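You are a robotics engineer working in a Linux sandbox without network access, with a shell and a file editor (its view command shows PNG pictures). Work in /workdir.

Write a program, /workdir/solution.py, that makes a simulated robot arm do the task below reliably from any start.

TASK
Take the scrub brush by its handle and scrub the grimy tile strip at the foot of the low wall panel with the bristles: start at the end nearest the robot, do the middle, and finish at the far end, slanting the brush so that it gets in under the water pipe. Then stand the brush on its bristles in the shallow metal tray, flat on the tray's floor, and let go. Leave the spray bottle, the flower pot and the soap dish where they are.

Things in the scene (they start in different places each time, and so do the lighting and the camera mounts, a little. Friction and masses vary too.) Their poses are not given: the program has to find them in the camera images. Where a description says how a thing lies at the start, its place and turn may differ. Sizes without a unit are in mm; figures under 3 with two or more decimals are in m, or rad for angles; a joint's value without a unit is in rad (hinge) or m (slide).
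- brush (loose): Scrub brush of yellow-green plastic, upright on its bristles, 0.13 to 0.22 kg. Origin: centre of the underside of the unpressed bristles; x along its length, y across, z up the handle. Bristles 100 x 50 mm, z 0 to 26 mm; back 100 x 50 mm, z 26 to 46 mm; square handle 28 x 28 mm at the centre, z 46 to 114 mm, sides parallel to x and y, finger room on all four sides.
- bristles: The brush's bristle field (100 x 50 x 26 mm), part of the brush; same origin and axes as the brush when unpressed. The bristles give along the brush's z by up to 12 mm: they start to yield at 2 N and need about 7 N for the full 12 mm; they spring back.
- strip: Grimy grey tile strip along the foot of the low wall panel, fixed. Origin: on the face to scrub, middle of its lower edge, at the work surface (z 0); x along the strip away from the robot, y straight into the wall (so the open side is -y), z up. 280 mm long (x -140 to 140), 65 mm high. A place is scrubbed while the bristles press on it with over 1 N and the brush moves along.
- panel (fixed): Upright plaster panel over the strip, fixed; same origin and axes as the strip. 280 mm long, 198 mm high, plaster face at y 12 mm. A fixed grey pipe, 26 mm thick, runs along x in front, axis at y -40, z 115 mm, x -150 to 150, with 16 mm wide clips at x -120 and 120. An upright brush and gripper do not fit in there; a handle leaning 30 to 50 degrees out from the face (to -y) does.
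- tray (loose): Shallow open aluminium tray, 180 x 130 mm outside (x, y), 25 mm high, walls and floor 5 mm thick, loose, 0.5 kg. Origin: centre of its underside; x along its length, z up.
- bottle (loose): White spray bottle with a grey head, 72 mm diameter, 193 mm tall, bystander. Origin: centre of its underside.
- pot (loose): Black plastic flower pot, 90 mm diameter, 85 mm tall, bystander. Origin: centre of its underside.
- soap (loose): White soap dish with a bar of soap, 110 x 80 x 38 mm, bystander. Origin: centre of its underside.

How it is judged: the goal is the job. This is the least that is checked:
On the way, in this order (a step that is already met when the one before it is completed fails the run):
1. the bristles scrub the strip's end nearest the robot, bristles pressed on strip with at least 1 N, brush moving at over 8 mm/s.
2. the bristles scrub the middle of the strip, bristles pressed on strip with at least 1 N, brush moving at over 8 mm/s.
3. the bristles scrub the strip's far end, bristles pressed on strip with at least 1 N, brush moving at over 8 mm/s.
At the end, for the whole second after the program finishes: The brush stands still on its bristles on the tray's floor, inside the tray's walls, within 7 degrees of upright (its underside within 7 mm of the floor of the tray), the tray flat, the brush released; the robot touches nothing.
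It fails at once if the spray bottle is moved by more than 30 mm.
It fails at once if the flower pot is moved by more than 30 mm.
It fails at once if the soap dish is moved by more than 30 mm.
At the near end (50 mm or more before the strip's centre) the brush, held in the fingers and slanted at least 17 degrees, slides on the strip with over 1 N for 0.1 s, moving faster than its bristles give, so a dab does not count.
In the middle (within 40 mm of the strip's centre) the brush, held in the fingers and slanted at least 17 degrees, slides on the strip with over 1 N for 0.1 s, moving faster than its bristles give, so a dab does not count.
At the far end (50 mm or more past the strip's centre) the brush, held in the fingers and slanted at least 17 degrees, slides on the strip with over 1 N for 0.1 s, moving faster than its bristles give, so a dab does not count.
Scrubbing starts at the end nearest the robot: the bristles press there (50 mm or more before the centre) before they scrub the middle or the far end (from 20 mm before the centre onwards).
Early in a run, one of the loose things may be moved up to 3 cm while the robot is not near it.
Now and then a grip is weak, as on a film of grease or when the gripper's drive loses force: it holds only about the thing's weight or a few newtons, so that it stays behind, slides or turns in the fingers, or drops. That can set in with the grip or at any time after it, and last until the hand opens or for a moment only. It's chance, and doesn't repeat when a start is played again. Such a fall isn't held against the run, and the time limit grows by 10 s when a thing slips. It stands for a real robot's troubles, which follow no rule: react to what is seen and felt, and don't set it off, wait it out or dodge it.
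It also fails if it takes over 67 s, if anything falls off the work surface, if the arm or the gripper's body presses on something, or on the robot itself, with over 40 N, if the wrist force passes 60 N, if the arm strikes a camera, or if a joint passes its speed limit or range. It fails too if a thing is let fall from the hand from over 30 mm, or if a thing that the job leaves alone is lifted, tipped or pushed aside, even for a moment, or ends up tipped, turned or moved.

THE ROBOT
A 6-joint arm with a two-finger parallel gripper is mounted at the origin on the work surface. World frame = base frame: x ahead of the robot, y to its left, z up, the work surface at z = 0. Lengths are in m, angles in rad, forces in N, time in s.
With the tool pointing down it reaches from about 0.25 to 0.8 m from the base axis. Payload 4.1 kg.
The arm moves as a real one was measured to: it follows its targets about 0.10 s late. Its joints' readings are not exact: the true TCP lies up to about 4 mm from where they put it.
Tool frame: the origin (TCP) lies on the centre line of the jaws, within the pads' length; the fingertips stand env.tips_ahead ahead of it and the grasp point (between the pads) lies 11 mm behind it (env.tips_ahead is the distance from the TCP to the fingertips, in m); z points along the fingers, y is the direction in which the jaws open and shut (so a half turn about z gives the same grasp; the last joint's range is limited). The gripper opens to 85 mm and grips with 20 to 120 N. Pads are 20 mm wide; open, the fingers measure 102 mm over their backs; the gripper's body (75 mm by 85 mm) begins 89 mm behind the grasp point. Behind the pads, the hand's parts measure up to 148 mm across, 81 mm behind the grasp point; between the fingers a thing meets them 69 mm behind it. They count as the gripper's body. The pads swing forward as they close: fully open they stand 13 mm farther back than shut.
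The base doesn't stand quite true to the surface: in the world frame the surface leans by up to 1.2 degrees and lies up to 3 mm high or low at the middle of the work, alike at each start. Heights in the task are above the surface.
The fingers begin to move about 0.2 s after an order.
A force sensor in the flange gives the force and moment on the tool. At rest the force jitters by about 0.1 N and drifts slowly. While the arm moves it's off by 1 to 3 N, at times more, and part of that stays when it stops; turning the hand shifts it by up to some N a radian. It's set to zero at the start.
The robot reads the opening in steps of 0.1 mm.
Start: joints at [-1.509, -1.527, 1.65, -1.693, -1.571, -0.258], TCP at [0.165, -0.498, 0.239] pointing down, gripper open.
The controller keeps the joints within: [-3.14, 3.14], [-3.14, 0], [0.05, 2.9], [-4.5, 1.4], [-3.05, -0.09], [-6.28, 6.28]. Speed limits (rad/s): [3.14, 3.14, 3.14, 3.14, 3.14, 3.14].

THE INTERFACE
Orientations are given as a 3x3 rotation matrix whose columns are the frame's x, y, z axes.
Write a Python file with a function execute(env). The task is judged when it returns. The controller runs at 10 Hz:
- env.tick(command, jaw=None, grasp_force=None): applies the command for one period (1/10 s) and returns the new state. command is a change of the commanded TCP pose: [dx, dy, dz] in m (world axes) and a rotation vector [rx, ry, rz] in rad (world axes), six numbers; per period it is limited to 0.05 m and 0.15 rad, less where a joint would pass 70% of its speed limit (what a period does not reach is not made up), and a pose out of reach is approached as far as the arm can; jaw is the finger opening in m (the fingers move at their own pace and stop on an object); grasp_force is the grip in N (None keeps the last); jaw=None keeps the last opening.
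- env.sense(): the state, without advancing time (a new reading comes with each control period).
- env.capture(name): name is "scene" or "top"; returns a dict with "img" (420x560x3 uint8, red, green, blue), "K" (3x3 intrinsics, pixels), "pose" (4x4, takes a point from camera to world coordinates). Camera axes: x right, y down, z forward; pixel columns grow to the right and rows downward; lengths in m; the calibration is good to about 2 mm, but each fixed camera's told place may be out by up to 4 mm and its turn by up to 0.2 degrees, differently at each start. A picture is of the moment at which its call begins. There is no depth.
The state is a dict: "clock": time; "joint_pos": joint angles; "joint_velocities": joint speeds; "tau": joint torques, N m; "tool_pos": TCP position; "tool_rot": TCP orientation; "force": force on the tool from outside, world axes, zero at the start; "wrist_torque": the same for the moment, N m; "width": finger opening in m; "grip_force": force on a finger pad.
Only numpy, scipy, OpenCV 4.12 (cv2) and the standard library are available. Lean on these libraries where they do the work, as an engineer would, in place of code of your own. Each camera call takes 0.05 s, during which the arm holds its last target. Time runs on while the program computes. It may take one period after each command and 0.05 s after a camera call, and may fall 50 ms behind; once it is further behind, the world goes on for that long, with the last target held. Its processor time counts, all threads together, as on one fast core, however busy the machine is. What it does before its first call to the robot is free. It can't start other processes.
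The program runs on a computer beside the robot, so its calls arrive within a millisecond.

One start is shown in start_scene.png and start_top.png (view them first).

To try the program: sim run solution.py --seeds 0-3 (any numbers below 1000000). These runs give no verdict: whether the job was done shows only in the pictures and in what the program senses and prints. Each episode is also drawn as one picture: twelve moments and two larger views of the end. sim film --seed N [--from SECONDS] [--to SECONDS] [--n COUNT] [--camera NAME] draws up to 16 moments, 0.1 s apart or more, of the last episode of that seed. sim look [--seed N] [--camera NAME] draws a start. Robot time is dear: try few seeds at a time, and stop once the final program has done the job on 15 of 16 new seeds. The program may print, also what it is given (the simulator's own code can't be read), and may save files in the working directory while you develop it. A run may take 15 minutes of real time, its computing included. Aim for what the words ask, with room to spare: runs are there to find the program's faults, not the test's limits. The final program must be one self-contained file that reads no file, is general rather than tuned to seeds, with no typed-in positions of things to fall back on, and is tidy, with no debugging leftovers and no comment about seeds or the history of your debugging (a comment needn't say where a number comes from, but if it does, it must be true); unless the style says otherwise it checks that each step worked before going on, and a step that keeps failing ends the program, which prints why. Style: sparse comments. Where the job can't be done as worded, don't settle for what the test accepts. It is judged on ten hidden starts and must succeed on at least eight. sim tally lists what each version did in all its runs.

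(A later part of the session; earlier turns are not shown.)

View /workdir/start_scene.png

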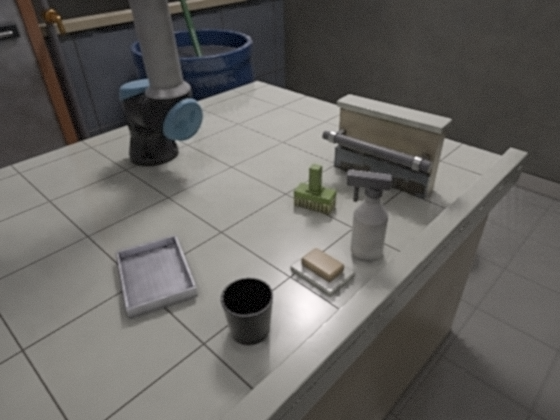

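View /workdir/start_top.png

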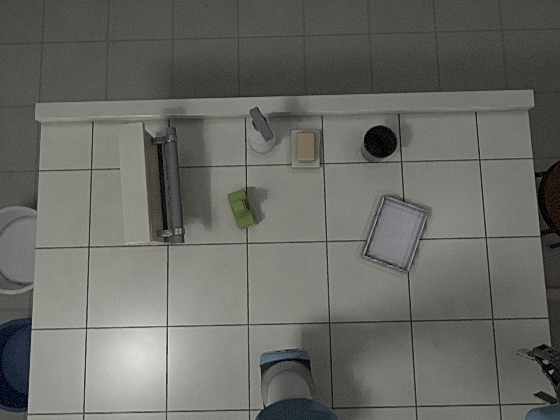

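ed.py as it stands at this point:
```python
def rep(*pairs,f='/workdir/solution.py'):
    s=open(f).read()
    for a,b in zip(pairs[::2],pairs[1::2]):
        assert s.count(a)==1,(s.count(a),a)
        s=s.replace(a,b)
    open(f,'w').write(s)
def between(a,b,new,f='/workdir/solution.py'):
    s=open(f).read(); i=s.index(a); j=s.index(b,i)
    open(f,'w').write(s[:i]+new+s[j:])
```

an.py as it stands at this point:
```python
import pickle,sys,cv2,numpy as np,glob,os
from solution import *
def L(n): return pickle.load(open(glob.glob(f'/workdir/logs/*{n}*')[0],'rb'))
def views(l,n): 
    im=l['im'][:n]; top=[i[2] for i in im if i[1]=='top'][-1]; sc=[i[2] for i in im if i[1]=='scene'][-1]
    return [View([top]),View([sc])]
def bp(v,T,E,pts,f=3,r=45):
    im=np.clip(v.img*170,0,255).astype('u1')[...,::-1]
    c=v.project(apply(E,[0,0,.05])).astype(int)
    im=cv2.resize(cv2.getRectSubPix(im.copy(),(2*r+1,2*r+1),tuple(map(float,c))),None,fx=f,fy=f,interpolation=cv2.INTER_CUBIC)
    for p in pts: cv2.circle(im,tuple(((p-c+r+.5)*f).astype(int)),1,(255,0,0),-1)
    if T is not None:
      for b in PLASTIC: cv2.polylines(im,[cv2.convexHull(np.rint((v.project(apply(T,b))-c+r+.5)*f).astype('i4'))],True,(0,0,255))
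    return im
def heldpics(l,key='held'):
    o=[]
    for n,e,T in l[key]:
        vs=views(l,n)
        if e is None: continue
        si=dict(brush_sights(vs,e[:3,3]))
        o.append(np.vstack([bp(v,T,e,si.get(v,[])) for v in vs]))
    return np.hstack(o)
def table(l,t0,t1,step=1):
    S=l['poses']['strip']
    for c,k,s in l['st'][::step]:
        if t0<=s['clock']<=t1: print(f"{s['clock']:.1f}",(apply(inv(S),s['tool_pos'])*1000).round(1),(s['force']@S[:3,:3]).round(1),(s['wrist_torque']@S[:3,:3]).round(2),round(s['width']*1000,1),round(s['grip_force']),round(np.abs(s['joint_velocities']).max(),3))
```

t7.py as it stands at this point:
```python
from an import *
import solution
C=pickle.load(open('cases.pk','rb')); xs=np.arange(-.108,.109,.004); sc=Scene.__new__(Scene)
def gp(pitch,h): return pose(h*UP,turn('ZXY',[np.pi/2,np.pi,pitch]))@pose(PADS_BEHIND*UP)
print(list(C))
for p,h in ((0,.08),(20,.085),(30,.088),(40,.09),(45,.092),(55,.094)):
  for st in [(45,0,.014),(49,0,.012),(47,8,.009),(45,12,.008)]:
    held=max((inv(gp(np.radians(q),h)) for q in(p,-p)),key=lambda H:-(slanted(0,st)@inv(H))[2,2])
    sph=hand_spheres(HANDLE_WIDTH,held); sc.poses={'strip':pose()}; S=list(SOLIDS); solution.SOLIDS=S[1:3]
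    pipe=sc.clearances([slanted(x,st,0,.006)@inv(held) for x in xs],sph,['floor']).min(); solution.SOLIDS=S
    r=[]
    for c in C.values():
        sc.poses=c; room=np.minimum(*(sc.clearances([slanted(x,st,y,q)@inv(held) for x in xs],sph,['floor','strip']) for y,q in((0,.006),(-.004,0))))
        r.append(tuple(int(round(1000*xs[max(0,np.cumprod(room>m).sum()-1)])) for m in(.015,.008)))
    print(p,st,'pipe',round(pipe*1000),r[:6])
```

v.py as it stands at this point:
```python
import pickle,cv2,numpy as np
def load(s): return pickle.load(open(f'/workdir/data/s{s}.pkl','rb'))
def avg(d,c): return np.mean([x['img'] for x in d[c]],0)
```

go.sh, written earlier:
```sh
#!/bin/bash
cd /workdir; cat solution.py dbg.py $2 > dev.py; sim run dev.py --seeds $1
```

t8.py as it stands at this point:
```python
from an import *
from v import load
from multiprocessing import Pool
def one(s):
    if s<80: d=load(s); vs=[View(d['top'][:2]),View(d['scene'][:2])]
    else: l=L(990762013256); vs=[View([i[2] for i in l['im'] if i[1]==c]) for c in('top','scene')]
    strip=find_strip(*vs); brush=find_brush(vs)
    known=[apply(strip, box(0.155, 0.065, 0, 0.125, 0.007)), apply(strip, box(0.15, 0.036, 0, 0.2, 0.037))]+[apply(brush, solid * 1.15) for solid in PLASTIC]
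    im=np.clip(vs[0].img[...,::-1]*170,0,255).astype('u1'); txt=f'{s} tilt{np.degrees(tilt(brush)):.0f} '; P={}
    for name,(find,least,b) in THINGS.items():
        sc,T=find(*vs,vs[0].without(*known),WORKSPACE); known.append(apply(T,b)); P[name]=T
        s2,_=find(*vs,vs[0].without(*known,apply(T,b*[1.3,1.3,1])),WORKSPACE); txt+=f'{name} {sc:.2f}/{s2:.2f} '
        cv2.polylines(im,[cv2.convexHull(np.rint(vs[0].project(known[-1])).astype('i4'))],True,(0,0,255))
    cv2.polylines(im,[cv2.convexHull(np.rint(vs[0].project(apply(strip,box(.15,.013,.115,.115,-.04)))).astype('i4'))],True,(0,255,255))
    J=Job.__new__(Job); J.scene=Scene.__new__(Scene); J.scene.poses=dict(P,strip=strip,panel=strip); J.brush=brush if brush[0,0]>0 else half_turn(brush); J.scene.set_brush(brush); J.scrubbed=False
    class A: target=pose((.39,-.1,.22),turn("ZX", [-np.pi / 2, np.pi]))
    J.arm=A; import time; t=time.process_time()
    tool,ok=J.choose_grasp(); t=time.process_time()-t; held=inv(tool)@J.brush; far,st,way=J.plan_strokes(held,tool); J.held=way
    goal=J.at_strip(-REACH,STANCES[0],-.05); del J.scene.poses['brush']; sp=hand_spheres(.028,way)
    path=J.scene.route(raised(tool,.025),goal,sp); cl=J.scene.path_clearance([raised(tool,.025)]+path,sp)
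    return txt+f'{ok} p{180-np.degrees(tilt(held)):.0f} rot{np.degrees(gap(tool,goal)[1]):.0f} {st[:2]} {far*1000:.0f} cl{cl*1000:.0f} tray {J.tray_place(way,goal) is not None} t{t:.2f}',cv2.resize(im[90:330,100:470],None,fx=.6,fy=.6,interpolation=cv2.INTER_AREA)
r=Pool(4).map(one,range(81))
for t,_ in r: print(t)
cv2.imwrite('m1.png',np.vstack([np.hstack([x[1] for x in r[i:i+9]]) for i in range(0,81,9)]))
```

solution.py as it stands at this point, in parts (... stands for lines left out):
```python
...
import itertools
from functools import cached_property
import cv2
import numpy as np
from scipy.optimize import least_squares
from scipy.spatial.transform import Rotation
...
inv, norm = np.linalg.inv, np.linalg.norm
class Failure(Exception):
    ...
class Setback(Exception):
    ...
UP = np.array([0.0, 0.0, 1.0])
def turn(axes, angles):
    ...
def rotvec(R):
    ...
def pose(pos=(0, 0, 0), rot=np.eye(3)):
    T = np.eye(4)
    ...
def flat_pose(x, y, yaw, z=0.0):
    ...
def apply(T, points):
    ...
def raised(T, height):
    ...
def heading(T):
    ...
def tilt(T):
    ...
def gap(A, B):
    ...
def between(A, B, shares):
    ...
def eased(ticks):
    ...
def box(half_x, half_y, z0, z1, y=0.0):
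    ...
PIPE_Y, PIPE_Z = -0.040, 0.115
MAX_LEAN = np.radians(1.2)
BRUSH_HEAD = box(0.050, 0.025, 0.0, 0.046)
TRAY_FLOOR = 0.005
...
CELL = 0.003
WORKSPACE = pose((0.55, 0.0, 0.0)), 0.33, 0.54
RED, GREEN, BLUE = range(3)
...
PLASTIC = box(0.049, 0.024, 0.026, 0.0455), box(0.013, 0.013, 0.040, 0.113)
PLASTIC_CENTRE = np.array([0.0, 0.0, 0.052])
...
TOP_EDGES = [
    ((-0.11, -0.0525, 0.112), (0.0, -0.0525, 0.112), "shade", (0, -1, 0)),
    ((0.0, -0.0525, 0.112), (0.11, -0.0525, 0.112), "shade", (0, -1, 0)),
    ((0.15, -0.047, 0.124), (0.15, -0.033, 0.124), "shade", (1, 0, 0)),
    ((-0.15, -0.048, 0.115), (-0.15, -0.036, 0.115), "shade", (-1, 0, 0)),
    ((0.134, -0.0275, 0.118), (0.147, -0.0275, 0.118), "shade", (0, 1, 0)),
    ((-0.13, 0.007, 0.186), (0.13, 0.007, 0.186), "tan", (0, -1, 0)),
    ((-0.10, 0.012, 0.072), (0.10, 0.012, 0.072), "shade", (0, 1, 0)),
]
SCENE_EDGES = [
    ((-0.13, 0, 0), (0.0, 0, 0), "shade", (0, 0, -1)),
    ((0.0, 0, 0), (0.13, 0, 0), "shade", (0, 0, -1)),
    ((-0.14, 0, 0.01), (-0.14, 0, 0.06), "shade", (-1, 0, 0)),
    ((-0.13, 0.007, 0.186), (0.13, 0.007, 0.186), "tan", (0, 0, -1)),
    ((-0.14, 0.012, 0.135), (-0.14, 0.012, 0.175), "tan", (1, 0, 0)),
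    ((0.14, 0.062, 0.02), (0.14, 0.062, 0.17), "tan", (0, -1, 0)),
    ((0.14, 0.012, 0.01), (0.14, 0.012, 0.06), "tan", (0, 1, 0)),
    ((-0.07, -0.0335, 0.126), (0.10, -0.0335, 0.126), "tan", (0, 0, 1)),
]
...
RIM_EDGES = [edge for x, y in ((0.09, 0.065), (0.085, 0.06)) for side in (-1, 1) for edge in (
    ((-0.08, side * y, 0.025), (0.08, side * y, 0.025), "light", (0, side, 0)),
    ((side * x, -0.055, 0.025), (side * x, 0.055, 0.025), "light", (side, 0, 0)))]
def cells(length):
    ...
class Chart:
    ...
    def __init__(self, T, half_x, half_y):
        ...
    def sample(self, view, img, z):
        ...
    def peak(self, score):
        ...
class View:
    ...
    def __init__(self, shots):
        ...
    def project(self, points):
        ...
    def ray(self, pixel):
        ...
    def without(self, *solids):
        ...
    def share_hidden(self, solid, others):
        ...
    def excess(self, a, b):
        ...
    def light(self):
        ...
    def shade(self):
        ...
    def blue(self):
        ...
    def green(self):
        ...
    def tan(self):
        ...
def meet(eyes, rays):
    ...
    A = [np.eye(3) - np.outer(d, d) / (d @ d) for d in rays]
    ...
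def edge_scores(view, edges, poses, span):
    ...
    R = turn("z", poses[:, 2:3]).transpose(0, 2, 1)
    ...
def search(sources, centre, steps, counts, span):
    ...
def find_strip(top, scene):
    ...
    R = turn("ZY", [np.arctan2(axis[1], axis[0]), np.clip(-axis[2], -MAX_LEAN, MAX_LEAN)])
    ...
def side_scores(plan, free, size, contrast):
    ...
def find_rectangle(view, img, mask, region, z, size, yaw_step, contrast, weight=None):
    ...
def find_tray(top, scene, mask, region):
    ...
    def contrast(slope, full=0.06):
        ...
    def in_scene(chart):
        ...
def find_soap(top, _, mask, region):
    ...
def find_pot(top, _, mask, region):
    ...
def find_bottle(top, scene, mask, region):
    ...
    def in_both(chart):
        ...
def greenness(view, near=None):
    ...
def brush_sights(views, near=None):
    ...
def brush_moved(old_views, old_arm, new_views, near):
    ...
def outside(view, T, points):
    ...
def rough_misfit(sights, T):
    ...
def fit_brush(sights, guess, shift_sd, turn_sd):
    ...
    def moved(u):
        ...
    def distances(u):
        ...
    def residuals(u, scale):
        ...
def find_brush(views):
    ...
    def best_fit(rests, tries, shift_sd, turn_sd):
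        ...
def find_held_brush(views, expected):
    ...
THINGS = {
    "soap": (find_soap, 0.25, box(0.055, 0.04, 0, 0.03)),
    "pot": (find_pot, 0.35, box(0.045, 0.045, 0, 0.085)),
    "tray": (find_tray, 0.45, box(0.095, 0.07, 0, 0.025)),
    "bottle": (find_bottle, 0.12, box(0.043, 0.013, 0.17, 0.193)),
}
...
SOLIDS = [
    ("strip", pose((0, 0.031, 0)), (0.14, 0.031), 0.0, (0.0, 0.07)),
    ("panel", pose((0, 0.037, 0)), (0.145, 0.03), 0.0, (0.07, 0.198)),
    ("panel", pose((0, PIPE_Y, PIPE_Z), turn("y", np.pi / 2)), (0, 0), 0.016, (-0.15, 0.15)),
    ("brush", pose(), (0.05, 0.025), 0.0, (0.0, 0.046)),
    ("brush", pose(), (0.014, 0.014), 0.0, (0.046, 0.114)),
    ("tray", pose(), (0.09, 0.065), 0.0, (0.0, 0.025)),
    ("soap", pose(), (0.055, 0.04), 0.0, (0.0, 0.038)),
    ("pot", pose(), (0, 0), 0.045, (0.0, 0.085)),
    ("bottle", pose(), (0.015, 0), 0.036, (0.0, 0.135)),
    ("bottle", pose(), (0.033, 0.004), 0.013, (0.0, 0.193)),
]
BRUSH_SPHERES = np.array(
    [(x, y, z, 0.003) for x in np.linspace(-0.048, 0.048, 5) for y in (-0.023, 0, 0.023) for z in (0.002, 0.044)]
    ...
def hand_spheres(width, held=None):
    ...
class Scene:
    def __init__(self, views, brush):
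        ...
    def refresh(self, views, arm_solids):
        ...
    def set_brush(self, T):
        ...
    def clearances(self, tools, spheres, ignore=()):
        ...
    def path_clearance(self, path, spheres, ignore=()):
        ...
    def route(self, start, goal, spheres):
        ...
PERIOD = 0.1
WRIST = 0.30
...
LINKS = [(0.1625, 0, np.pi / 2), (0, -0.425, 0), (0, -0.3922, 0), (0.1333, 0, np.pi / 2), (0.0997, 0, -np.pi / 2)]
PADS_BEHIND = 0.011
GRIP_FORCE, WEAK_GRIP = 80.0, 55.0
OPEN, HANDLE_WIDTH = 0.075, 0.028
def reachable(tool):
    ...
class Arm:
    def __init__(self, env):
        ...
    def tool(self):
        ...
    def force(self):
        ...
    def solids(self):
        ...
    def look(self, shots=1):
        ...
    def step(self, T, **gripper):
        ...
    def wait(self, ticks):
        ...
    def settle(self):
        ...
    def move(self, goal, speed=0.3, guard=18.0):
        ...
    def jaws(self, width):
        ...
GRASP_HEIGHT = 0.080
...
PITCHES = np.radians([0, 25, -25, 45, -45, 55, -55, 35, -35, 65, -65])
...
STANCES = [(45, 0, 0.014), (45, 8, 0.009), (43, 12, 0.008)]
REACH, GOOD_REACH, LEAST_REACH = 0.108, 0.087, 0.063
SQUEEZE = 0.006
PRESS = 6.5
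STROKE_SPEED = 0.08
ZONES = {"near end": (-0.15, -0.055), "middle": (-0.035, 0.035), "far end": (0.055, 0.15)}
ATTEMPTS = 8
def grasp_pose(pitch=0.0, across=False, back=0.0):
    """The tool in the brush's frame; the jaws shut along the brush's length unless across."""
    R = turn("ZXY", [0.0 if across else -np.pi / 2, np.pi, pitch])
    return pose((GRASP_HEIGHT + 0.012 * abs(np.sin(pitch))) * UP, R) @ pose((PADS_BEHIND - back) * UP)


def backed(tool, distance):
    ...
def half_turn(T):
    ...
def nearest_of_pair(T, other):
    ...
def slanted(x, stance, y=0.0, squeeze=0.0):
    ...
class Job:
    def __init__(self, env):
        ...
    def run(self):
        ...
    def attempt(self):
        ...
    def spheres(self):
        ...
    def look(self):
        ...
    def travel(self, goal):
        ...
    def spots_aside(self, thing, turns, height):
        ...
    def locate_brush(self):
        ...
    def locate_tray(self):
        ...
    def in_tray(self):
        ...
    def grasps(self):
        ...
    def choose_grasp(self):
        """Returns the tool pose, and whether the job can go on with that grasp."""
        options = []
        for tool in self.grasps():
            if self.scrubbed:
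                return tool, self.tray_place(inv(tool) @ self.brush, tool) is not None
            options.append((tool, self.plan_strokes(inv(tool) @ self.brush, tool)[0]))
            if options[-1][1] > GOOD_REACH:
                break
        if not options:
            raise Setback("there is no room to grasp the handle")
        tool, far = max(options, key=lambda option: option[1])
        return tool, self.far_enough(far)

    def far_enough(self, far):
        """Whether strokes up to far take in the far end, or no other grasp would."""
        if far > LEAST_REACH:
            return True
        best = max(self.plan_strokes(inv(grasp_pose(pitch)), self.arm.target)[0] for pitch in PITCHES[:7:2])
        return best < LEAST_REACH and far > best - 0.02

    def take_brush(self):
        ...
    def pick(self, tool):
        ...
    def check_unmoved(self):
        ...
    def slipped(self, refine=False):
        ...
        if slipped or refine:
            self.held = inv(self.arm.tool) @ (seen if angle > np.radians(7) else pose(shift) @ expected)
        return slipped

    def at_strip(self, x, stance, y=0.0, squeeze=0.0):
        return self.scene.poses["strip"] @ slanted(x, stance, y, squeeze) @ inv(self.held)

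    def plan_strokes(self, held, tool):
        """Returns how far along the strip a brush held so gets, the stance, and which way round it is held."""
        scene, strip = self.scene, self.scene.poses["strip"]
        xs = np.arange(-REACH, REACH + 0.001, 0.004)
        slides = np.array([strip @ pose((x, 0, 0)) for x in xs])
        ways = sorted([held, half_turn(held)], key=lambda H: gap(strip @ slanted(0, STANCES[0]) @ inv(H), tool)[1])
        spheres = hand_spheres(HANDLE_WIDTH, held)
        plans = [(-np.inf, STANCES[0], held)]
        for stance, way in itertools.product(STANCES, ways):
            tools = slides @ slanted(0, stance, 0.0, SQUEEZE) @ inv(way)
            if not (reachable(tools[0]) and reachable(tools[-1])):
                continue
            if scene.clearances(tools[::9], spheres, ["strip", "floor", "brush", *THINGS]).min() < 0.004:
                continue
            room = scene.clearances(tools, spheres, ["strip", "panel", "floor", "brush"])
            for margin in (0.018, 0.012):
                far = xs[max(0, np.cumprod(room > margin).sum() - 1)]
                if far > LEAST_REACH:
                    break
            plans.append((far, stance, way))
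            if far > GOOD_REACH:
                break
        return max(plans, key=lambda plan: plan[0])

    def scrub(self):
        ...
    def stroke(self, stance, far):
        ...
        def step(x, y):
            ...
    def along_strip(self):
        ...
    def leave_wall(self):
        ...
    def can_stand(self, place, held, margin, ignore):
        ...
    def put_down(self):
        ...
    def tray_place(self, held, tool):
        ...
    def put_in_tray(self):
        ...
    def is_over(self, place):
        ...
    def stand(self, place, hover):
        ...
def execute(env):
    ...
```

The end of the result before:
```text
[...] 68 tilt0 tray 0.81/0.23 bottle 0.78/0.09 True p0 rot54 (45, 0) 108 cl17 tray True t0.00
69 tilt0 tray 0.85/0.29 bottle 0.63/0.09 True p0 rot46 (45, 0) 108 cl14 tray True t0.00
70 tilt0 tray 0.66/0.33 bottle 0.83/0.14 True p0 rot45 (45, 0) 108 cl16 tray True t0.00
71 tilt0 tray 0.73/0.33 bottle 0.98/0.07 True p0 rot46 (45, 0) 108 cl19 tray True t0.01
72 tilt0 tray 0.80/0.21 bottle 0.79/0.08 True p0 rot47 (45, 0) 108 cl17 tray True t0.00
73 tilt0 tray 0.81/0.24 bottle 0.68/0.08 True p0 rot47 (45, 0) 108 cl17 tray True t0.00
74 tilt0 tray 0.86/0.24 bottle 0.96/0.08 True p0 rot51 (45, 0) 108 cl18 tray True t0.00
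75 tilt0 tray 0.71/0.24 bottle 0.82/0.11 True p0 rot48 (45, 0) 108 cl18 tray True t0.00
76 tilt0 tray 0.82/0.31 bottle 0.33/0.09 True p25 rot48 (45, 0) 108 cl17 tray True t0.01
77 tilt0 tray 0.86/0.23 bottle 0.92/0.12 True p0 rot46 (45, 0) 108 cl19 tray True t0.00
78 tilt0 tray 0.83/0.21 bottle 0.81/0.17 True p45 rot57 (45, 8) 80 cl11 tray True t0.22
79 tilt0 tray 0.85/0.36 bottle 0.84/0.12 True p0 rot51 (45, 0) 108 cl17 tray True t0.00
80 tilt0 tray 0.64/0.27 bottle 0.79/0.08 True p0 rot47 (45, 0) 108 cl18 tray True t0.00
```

```bash
cd /workdir; python3 - <<'E'
from ed import *
between('    def plan_strokes','        try:\n            counts','''    def plan_strokes(self, held):
        """Returns how far along the strip a brush held so gets past the bystanders, and in what stance."""
        scene = self.scene
        xs = np.arange(-REACH, REACH + 0.001, 0.004)
        slides = np.array([scene.poses["strip"] @ pose((x, 0, 0)) for x in xs])
        spheres = hand_spheres(HANDLE_WIDTH, held)
        plans = [(-np.inf, None)]
        for stance in STANCES:
            tools = slides @ slanted(0, stance, 0.0, SQUEEZE) @ inv(held)
            if not (reachable(tools[0]) and reachable(tools[-1])):
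                continue
            if scene.clearances(tools[::9], spheres, ["strip", "floor", "brush", *THINGS]).min() < 0.003:
                continue
            room = scene.clearances(tools, spheres, ["strip", "panel", "floor", "brush"])
            for margin in (0.018, 0.012):
                far = xs[max(0, np.cumprod(room > margin).sum() - 1)]
                if far > LEAST_REACH:
                    break
            plans.append((far, stance))
            if far > GOOD_REACH:
                break
        return max(plans, key=lambda plan: plan[0])

    def better_way(self, held, tool):
        """The brush is the same after a half turn; returns the way round to scrub with, and its reach."""
        upright = self.scene.poses["strip"] @ slanted(0, STANCES[0])
        ways = sorted([held, half_turn(held)], key=lambda way: gap(upright @ inv(way), tool)[1])
        near, turned = (self.plan_strokes(way)[0] for way in ways)
        return (ways[0], near) if near > min(GOOD_REACH, turned - 0.01) else (ways[1], turned)

    def scrub(self):
        self.held = self.better_way(self.held, self.arm.target)[0]
        self.travel(self.at_strip(-REACH, STANCES[0], y=-0.05))
        if self.slipped(refine=True):
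            raise Setback("the brush slipped on the way to the wall")
        far, stance = self.plan_strokes(self.held)
        if stance is None or not self.far_enough(far):
            raise Setback("the strip cannot be scrubbed with this grasp")
''')
rep('self.plan_strokes(inv(tool) @ self.brush, tool)[0]','self.better_way(inv(tool) @ self.brush, tool)[1]',
'max(self.plan_strokes(inv(grasp_pose(pitch)), self.arm.target)[0] for pitch in PITCHES[:7:2])','max(self.plan_strokes(inv(grasp_pose(pitch)))[0] for pitch in PITCHES[:7])',
'upright = self.scene.poses["strip"] @ slanted(0, STANCES[0])','at_wall = self.scene.poses["strip"] @ slanted(0, STANCES[0])','gap(upright @ inv(way)','gap(at_wall @ inv(way)')
rep("far,st,way=J.plan_strokes(held,tool)","way,_=J.better_way(held,tool); far,st=J.plan_strokes(way)",f='t8.py')
E
cat > t7.py <<'E'
from an import *
sc=Scene.__new__(Scene); sc.poses={'panel':pose()}; sc.floor=0
for p in PITCHES[:7]:
    held=inv(grasp_pose(p)); print(round(np.degrees(p)),round(180-np.degrees(tilt(slanted(0,STANCES[0])@inv(held)))),[[round(1000*sc.clearances([slanted(x,st,0,.006)@inv(held) for x in (-.1,0,.1)],s,['floor']).min()) for s in (hand_spheres(.028),hand_spheres(.028,held))] for st in STANCES])
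E
python3 t7.py; for s in 100 101 102 103 104 106 107 108 109 110 111 112 113 146 147 148 149; do f=$(sim look --seed $s --camera top | awk '{print $2}'); python3 -c "
from v import *
im=cv2.imread('$f')[...,::-1].astype(float)
print($s,min(range(30,80),key=lambda k:np.abs(load(k)['top'][0]['img']-im).mean()),end=' | ')"; done
```

```text
0 45 [[16, 11], [14, 10], [10, 7]]
25 20 [[11, 11], [11, 10], [8, 7]]
-25 70 [[13, 11], [9, 9], [6, 6]]
45 0 [[3, 3], [3, 3], [1, 1]]
-45 90 [[10, 10], [7, 7], [4, 4]]
55 10 [[-1, -1], [-1, -1], [-3, -3]]
-55 100 [[9, 9], [7, 7], [3, 3]]
100 30 | 101 31 | 102 32 | 103 33 | 104 34 | 106 36 | 107 35 | 108 38 | 109 39 | 110 40 | 111 41 | 112 42 | 113 43 | 146 76 | 147 77 | 148 78 | 149 79 |
```

```bash
cd /workdir; cat > t7.py <<'E'
from an import *
C=pickle.load(open('cases.pk','rb')); xs=np.arange(-.108,.109,.004); sc=Scene.__new__(Scene); sc.floor=0
def gp(pitch,k): return pose((.08+k*abs(np.sin(pitch)))*UP,turn('ZXY',[-np.pi/2,np.pi,pitch]))@pose(PADS_BEHIND*UP)
for k in (.024,):
 for p in (25,35,45,55):
  for st in [(45,0,.014),(45,8,.009),(43,12,.008),(50,0,.012),(49,10,.008)]:
    held=inv(gp(np.radians(p),k)); sph=hand_spheres(HANDLE_WIDTH,held); sc.poses={'panel':pose()}
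    T=[slanted(x,st,0,.006)@inv(held) for x in xs]
    pipe=sc.clearances(T,sph,['floor']).min(); r=[]
    for c in list(C.values())[1:6]:
        sc.poses=c; room=sc.clearances(T,sph,['floor','strip'])
        r.append(tuple(int(round(1000*xs[max(0,np.cumprod(room>m).sum()-1)])) for m in(.018,.012)))
    print(p,st,'pipe',round(pipe*1000),r)
E
python3 t7.py
```

```text
25 (45, 0, 0.014) pipe 11 [(40, 52), (-8, 0), (108, 108), (108, 108), (-40, -28)]
25 (45, 8, 0.009) pipe 10 [(64, 76), (12, 20), (108, 108), (108, 108), (-16, 0)]
25 (43, 12, 0.008) pipe 7 [(84, 96), (28, 36), (108, 108), (108, 108), (4, 16)]
25 (50, 0, 0.012) pipe 17 [(24, 32), (-28, -16), (108, 108), (4, 108), (-52, -44)]
25 (49, 10, 0.008) pipe 9 [(56, 64), (-4, 8), (108, 108), (108, 108), (-24, -12)]
35 (45, 0, 0.014) pipe 11 [(72, 84), (8, 16), (108, 108), (108, 108), (-16, -4)]
35 (45, 8, 0.009) pipe 10 [(92, 104), (28, 36), (108, 108), (108, 108), (0, 16)]
35 (43, 12, 0.008) pipe 7 [(108, 108), (44, 56), (108, 108), (108, 108), (24, 32)]
35 (50, 0, 0.012) pipe 17 [(48, 60), (-4, 4), (108, 108), (108, 108), (-44, -32)]
35 (49, 10, 0.008) pipe 9 [(76, 88), (24, 28), (108, 108), (108, 108), (-8, 4)]
45 (45, 0, 0.014) pipe 10 [(100, 108), (28, 52), (108, 108), (108, 108), (8, 32)]
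45 (45, 8, 0.009) pipe 10 [(108, 108), (52, 72), (108, 108), (108, 108), (28, 52)]
45 (43, 12, 0.008) pipe 7 [(108, 108), (80, 108), (108, 108), (108, 108), (48, 84)]
45 (50, 0, 0.012) pipe 15 [(64, 88), (8, 20), (108, 108), (108, 108), (-24, 0)]
45 (49, 10, 0.008) pipe 9 [(100, 108), (36, 48), (108, 108), (108, 108), (4, 28)]
55 (45, 0, 0.014) pipe 8 [(108, 108), (108, 108), (108, 108), (108, 108), (36, 72)]
55 (45, 8, 0.009) pipe 7 [(108, 108), (108, 108), (108, 108), (108, 108), (44, 80)]
55 (43, 12, 0.008) pipe 4 [(108, 108), (108, 108), (108, 108), (108, 108), (60, 92)]
55 (50, 0, 0.012) pipe 13 [(104, 108), (36, 108), (108, 108), (108, 108), (0, 24)]
55 (49, 10, 0.008) pipe 9 [(108, 108), (72, 108), (108, 108), (108, 108), (28, 52)]
```

```bash
cd /workdir; sed -i 's/GRASP_HEIGHT + 0.012 \* abs/GRASP_HEIGHT + 0.024 * abs/' solution.py; for s in 102 108 111 148; do ./go.sh $s | grep -v "^1 run"; done
```

```text
seed 102: ran (37.13 s, 1.73 s of it while the program computed)
  peaks (forces smoothed over 0.04 s; joint_speed as a share of its limit): {'wrist_N': 7.57, 'joint_speed': 0.39}
  printed:
    [0.0-2.6] locate_brush ([594, 22, 5], 'tilt', 0, 'in tray', [-6, 228, 2])
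    [2.6-2.6] choose_grasp (True, 45)
    Setback: the brush has been moved
      6.2 tray moved [0, 12]
    [4.2-6.2] locate_brush ([573, 17, 5], 'tilt', 0, 'in tray', [-26, 209, 0])
    [6.2-6.2] choose_grasp (True, 25)
      7.8 tray moved [2, -9]
      10.9 tray moved [3, -3]
      10.9 held d [3, -2, 1] [ 1.2 -0.4  0. ]
    [6.2-10.9] pick (0.024659999999999998, 81)
      13.1 tray moved [-3, 3]
      13.1 held d [4, 3, 1] [ 3.5  0.3 -0. ]
      stance (43, 12, 0.008) 92 tool tilt 21
    [13.1-23.9] stroke {'near end': 22, 'middle': 26, 'far end': 21}
      26.0 held d [1, 0, -1] [ 1.1 -0.6  0.3]
      27.9 held d [0, -6, 5] [ 0.8 -0.2  0. ]
      30.8 held d [-2, -5, 0] [-1.  -0.5 -0.1]
    [27.9-33.6] stand [574, -209, 87]
    [33.6-35.6] locate_brush ([577, -205, 7], 'tilt', 0, 'in tray', [1, -6, 4])
    Done: the strip is scrubbed and the brush stands in the tray.
    log /workdir/logs/596719413812.pkl t 35.6
seed 102 drawn, picture: /workdir/pics/film_102_102.png
seed 108: ran (37.93 s, 1.73 s of it while the program computed)
  peaks (forces smoothed over 0.04 s; joint_speed as a share of its limit): {'wrist_N': 15.5, 'joint_speed': 0.47}
  printed:
    [0.0-2.5] locate_brush ([540, -88, 2], 'tilt', 0, 'in tray', [81, 270, 5])
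    [2.5-2.5] choose_grasp (True, 55)
    Setback: the brush has been moved
    [4.2-6.5] locate_brush ([518, -99, 2], 'tilt', 0, 'in tray', [58, 259, 5])
    [6.5-6.5] choose_grasp (True, 45)
      11.1 held d [1, -1, 1] [-0.1 -0.1  0.2]
    [6.5-11.1] pick (0.024523, 81)
      13.6 held d [1, 1, -4] [-2.4 -0.   0.2]
      stance (43, 12, 0.008) 76 tool tilt 11
    [13.6-24.5] stroke {'near end': 21, 'middle': 24, 'far end': 13}
      26.7 held d [3, 1, -1] [-1.6 -0.1  0.2]
      28.1 held d [3, -1, -1] [-0.9 -0.  -0.2]
      31.5 held d [2, -4, 3] [-1.  -0.2 -0.2]
    [28.1-34.4] stand [470, -370, 93]
    [34.4-36.3] locate_brush ([472, -367, 6], 'tilt', 0, 'in tray', [4, -11, 9])
    Done: the strip is scrubbed and the brush stands in the tray.
    log /workdir/logs/634620424955.pkl t 36.3
seed 108 drawn, picture: /workdir/pics/film_103_108.png
seed 111: ran (42.54 s, 2.04 s of it while the program computed)
  peaks (forces smoothed over 0.04 s; joint_speed as a share of its limit): {'wrist_N': 7.84, 'joint_speed': 0.36}
  printed:
    [0.0-2.6] locate_brush ([603, 0, 5], 'tilt', 0, 'in tray', [204, 203, 10])
    [2.6-2.6] choose_grasp (True, 25)
      4.1 tray moved [28, -6]
      7.2 held d [-2, -1, -1] [ 1.  -0.4  0.1]
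    [2.6-7.2] pick (0.024797, 81)
    Setback: the grip has gone weak
      8.0 held d [0, 5, -2] [ 1.6 -0.3 -0.1]
      9.1 tray moved [7, 4]
      9.1 held d [0, -4, -3] [ 0.8 -0.4 -0.1]
    [8.0-11.1] stand [548, 105, 90]
    [11.1-13.0] locate_brush ([548, 106, 5], 'tilt', 0, 'in tray', [141, 328, 10])
    [13.0-13.0] choose_grasp (True, 0)
      17.5 held d [-1, -4, 2] [ 3.7 -0.4  0.1]
    [13.0-17.5] pick (0.025619, 81)
      19.9 held d [2, 6, 1] [-2.2  0.2  0.3]
      stance (45, 0, 0.014) 108 tool tilt 45
    [19.9-31.0] stroke {'near end': 23, 'middle': 28, 'far end': 23}
      33.0 held d [0, 1, 1] [0.1 0.4 0.2]
      34.5 held d [1, -8, 0] [ 2.  -0.1 -0.1]
      36.5 held d [-1, -5, 1] [-2.4 -0.2 -0.1]
    [34.5-39.4] stand [457, -251, 73]
    [39.4-40.9] locate_brush ([458, -251, 8], 'tilt', 0, 'in tray', [-4, -8, 13])
    Done: the strip is scrubbed and the brush stands in the tray.
    log /workdir/logs/677138327524.pkl t 40.9
seed 111 drawn, picture: /workdir/pics/film_104_111.png
seed 148: ran (47.0 s, 2.0 s of it while the program computed)
  peaks (forces smoothed over 0.04 s; joint_speed as a share of its limit): {'wrist_N': 12.78, 'joint_speed': 0.57}
  printed:
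    [0.0-2.5] locate_brush ([506, -15, -2], 'tilt', 0, 'in tray', [-3, 220, 2])
    [2.5-2.5] choose_grasp (True, 45)
      4.3 tray moved [-16, -5]
      7.3 held d [3, -1, 1] [ 1.5 -0.1  0.1]
    [2.5-7.3] pick (0.024933999999999998, 82)
      9.6 held d [1, 0, 5] [-0.6 -0.1  0.4]
      stance (43, 12, 0.008) 92 tool tilt 11
    Setback: the grip has gone weak
      11.1 held d [1, -17, 0] [-12.3  -0.1   0.1]
      12.3 held d [0, 0, -4] [ 2.  -0.2 -0.2]
    [11.1-14.6] stand [535, 19, 90]
    [14.6-16.5] locate_brush ([536, 18, -1], 'tilt', 0, 'in tray', [62, 237, 0])
    [16.5-16.5] choose_grasp (True, 45)
      21.1 held d [0, -1, 1] [-0.8 -0.2  0. ]
    [16.5-21.1] pick (0.024933999999999998, 80)
      22.7 held d [1, 1, 5] [-0.9 -0.1  0.2]
      stance (43, 12, 0.008) 76 tool tilt 11
    [22.7-33.0] stroke {'near end': 22, 'middle': 25, 'far end': 13}
      35.4 held d [1, 0, 1] [ 0.2 -0.2  0.2]
      37.1 held d [1, -1, 2] [-0.3 -0.1 -0.1]
      40.4 held d [-1, -3, 0] [ 1.  -0.1 -0.3]
    [37.1-43.4] stand [577, -229, 87]
    [43.4-45.4] locate_brush ([572, -223, 2], 'tilt', 0, 'in tray', [-4, -1, 7])
    Done: the strip is scrubbed and the brush stands in the tray.
    log /workdir/logs/729336215235.pkl t 45.4
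seed 148 drawn, picture: /workdir/pics/film_105_148.png
```

```bash
cd /workdir; python3 -c "
from an import *
for n in (634620424955,729336215235):
  l=L(n); i=max(l['st'],key=lambda x:norm(x[2]['force']))[2]['clock']; table(l,i-1.0,i+1.2); print()
table(L(729336215235),24,33,3)
"; sim film --seed 108 --from 13.6 --to 24 --n 4 --camera scene;  cp $(ls -t pics/part* | head -1) m2.png
```

View /workdir/m2.png

View /workdir/pics/film_105_148.png

```text
25.0 [ 60.3 -88.1 107. ] [ 1.9 -1.1 -2.1] [-0.02  0.33 -0.  ] 24.1 81 0.203
25.1 [ 51.6 -88.1 107. ] [ 0.8 -0.3 -1.5] [0.02 0.33 0.03] 24.1 81 0.356
25.2 [ 38.3 -88.1 107. ] [ 2.2 -0.2 -2.8] [0.12 0.37 0.06] 24.1 81 0.468
25.3 [ 21.7 -88.  107. ] [ 1.7  1.4 -4.4] [0.3  0.4  0.13] 24.1 81 0.531
25.4 [  3.5 -87.9 107. ] [ 2.   1.8 -4.4] [0.47 0.43 0.2 ] 24.1 81 0.535
25.5 [-14.7 -87.8 106.9] [ 1.2  1.7 -5.3] [0.66 0.47 0.26] 24.1 81 0.49
25.6 [-30.9 -87.7 106.8] [ 2.3  4.  -7.3] [0.81 0.51 0.35] 24.1 81 0.402
25.7 [-43.7 -87.6 106.7] [ 2.1  3.5 -7.5] [0.95 0.54 0.39] 24.1 81 0.283
25.8 [-51.7 -87.6 106.7] [ 1.6  3.9 -7.8] [1.03 0.57 0.43] 24.1 81 0.138
25.9 [-55.  -88.3 106.6] [ 3.3  7.7 -9.6] [1.96 0.66 0.8 ] 24.1 80 0.058
26.0 [-56.1 -92.8 105.9] [  1.5   6.  -14.6] [1.26 1.46 0.61] 24.1 80 0.149
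26.1 [ -55.5 -104.   106.5] [ 0.8  0.7 -1. ] [0.09 0.36 0.03] 24.1 81 0.252
26.2 [ -55.1 -118.7  107.1] [ 0.4  1.1 -2.2] [0.04 0.45 0.02] 24.1 81 0.306
26.3 [ -55.1 -134.7  107.2] [ 1.3 -1.6 -1.7] [-0.05  0.44 -0.  ] 24.1 81 0.296
26.4 [ -55.1 -148.9  107.2] [ 1.1 -0.9 -2.2] [-0.1   0.43 -0.01] 24.1 81 0.239
26.5 [ -55.1 -158.5  107.2] [ 0.2 -1.4 -1.3] [-0.12  0.44 -0.02] 24.1 81 0.123
26.6 [ -55.2 -162.4  107.2] [ 0.7 -1.1 -2.2] [-0.09  0.43 -0.01] 24.1 81 0.034
26.7 [ -55.2 -163.1  107.2] [ 0.6 -0.2 -2.1] [-0.01  0.43 -0.02] 24.1 81 0.008
27.1 [ -56.7 -163.1  107.2] [ 1.5 -0.4 -2.1] [-0.03  0.34  0.01] 24.1 81 0.073
27.2 [ -64.5 -162.8  107.3] [ 1.6 -1.  -1.5] [-0.02  0.23 -0.02] 24.1 81 0.245

29.9 [-42.3 -85.9  87.8] [ 0.6 -8.7 -1.9] [-2.99 -0.1  -1.15] 24.9 79 0.004
30.0 [-41.5 -85.7  87.5] [-3.5 -9.6 -2.2] [-3.06  1.33 -0.91] 24.9 79 0.059
30.1 [-38.5 -85.6  87.3] [-4.3 -9.3 -2. ] [-3.11  1.28 -0.91] 24.9 79 0.123
30.2 [-33.2 -85.5  87.3] [-4.1 -9.1 -2.1] [-3.14  1.31 -0.94] 24.9 79 0.174
30.3 [-26.3 -85.5  87.3] [ -4.9 -10.9  -3. ] [-3.24  1.33 -0.94] 24.9 79 0.224
30.4 [-17.9 -85.5  87.3] [ -3.6 -10.2  -2. ] [-3.25  1.36 -0.94] 24.9 79 0.263
30.5 [ -8.3 -85.6  87.3] [-5.  -9.9 -2.3] [-3.28  1.34 -0.97] 24.9 79 0.294
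30.6 [  2.1 -85.7  87.3] [-4.6 -9.2 -1.7] [-3.34  1.34 -0.98] 24.9 79 0.317
30.7 [ 12.8 -85.8  87.3] [-3.3 -9.8 -2.4] [-3.59  1.41 -1.05] 24.9 79 0.324
30.8 [ 23.5 -85.9  87.2] [ -2.9 -12.7  -2.9] [-3.86  1.46 -1.13] 24.9 79 0.325
30.9 [ 33.8 -86.   87.2] [ -4.6 -12.4  -2.3] [-3.93  1.46 -1.14] 24.9 79 0.31
31.0 [ 43.2 -86.4  87.2] [ -4.5 -10.9  -2.2] [-3.72  1.39 -1.1 ] 24.9 79 0.279
31.1 [ 51.5 -86.6  87.2] [ -4.6 -10.7  -1.9] [-3.63  1.38 -1.05] 24.9 79 0.238
31.2 [ 58.2 -86.8  87.2] [ -4.1 -10.8  -2. ] [-3.59  1.33 -1.05] 24.9 79 0.189
31.3 [ 63.2 -86.9  87.2] [ -4.4 -10.7  -2.1] [-3.56  1.27 -1.07] 24.9 79 0.129
31.4 [ 66.2 -87.1  87.1] [ -4.3 -10.4  -2.1] [-3.49  1.28 -1.03] 24.9 79 0.063
31.5 [ 67.  -87.2  87.2] [ -2.6 -10.5  -2.5] [-3.37  0.78 -1.09] 24.9 79 0.017
31.6 [ 65.5 -87.3  87.5] [  1.7 -11.2  -1.8] [-3.35 -0.37 -1.29] 24.9 79 0.109
31.7 [ 60.9 -87.3  87.7] [ 2.1 -9.6 -1.6] [-3.24 -0.36 -1.26] 24.9 79 0.194
31.8 [ 54.1 -87.4  87.7] [  2.2 -10.5  -2. ] [-3.16 -0.35 -1.25] 24.9 79 0.243
31.9 [ 46.1 -87.4  87.7] [  1.6 -10.1  -1.5] [-3.13 -0.32 -1.23] 24.9 79 0.261
32.0 [ 38.2 -87.4  87.8] [ 1.  -8.8 -2.4] [-3.08 -0.28 -1.2 ] 24.9 79 0.235
32.1 [ 31.6 -87.3  87.8] [  1.4 -10.4  -2.1] [-3.06 -0.24 -1.22] 24.9 79 0.172

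24.1 [-119.   -92.   100.3] [-1.7 -3.5 -2. ] [-1.07  0.65 -0.29] 24.9 79 0.002
24.4 [-118.7  -90.9   99.2] [-1.8 -3.7 -1.2] [-1.22  0.7  -0.33] 24.9 79 0.026
24.7 [-118.   -88.1   96.1] [-2.4 -5.2 -0.2] [-1.62  0.64 -0.51] 24.9 80 0.029
25.0 [-117.2  -85.2   92.9] [-2.  -6.7 -0.6] [-2.15  0.61 -0.71] 24.9 80 0.033
25.3 [-114.4  -83.5   89.8] [-4.1 -9.2 -1.5] [-3.07  1.27 -0.91] 24.9 79 0.096
25.6 [-94.5 -83.5  87.7] [ -3.9 -10.7  -1.8] [-3.29  1.29 -0.95] 24.9 79 0.207
25.9 [-75.5 -83.7  87.3] [-4.  -9.9 -2. ] [-3.37  1.25 -1.  ] 24.9 79 0.077
26.2 [-80.1 -83.9  87.8] [  1.2 -10.4  -1.3] [-3.24 -0.36 -1.26] 24.9 79 0.159
26.5 [-102.8  -83.8   87.8] [  2.1 -10.1  -1.2] [-3.12 -0.25 -1.24] 24.9 79 0.189
26.8 [-115.3  -83.7   87.8] [ 1.  -9.3 -1.4] [-3.03 -0.15 -1.21] 24.9 79 0.007
27.1 [-107.9  -83.5   87.3] [ -3.6 -10.4  -1.7] [-3.2   1.31 -0.94] 24.9 79 0.137
27.4 [-86.1 -83.5  87.3] [-3.8 -9.7 -2.3] [-3.32  1.36 -0.98] 24.9 79 0.239
27.7 [-55.3 -84.1  87.3] [ -4.4 -12.1  -2.1] [-3.71  1.45 -1.08] 24.9 79 0.303
28.0 [-22.3 -84.9  87.2] [ -3.8 -11.4  -2.6] [-3.64  1.43 -1.07] 24.9 79 0.3
28.3 [  5.9 -85.6  87.2] [ -3.7 -11.5  -2. ] [-3.57  1.35 -1.04] 24.9 79 0.232
28.6 [ 22.9 -86.1  87.2] [ -3.4 -10.6  -2.1] [-3.37  1.29 -0.99] 24.9 79 0.101
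28.9 [ 24.8 -86.5  87.5] [  1.5 -10.3  -1.7] [-3.29 -0.35 -1.27] 24.9 79 0.088
29.2 [  5.8 -86.6  87.8] [  1.5 -10.7  -2.1] [-3.08 -0.31 -1.23] 24.9 79 0.27
29.5 [-22.7 -86.5  87.8] [ 1.9 -8.9 -1.4] [-2.93 -0.23 -1.16] 24.9 79 0.252
29.8 [-41.  -86.1  87.8] [ 0.7 -8.7 -1.3] [-2.96 -0.17 -1.15] 24.9 79 0.07
30.1 [-38.5 -85.6  87.3] [-4.3 -9.3 -2. ] [-3.11  1.28 -0.91] 24.9 79 0.123
30.4 [-17.9 -85.5  87.3] [ -3.6 -10.2  -2. ] [-3.25  1.36 -0.94] 24.9 79 0.263
30.7 [ 12.8 -85.8  87.3] [-3.3 -9.8 -2.4] [-3.59  1.41 -1.05] 24.9 79 0.324
31.0 [ 43.2 -86.4  87.2] [ -4.5 -10.9  -2.2] [-3.72  1.39 -1.1 ] 24.9 79 0.279
31.3 [ 63.2 -86.9  87.2] [ -4.4 -10.7  -2.1] [-3.56  1.27 -1.07] 24.9 79 0.129
31.6 [ 65.5 -87.3  87.5] [  1.7 -11.2  -1.8] [-3.35 -0.37 -1.29] 24.9 79 0.109
31.9 [ 46.1 -87.4  87.7] [  1.6 -10.1  -1.5] [-3.13 -0.32 -1.23] 24.9 79 0.261
32.2 [ 27.3 -87.2  87.8] [ 1.1 -9.3 -1.1] [-3.06 -0.18 -1.21] 24.9 79 0.085
32.5 [ 31.8 -87.   87.2] [ -4.3 -10.1  -2.8] [-3.18  1.32 -0.94] 24.9 79 0.187
32.8 [ 54.6 -87.1  87.2] [ -4.1 -10.7  -1.1] [-3.25  1.31 -0.98] 24.9 79 0.239
picture: /workdir/pics/part_5_108.png
```

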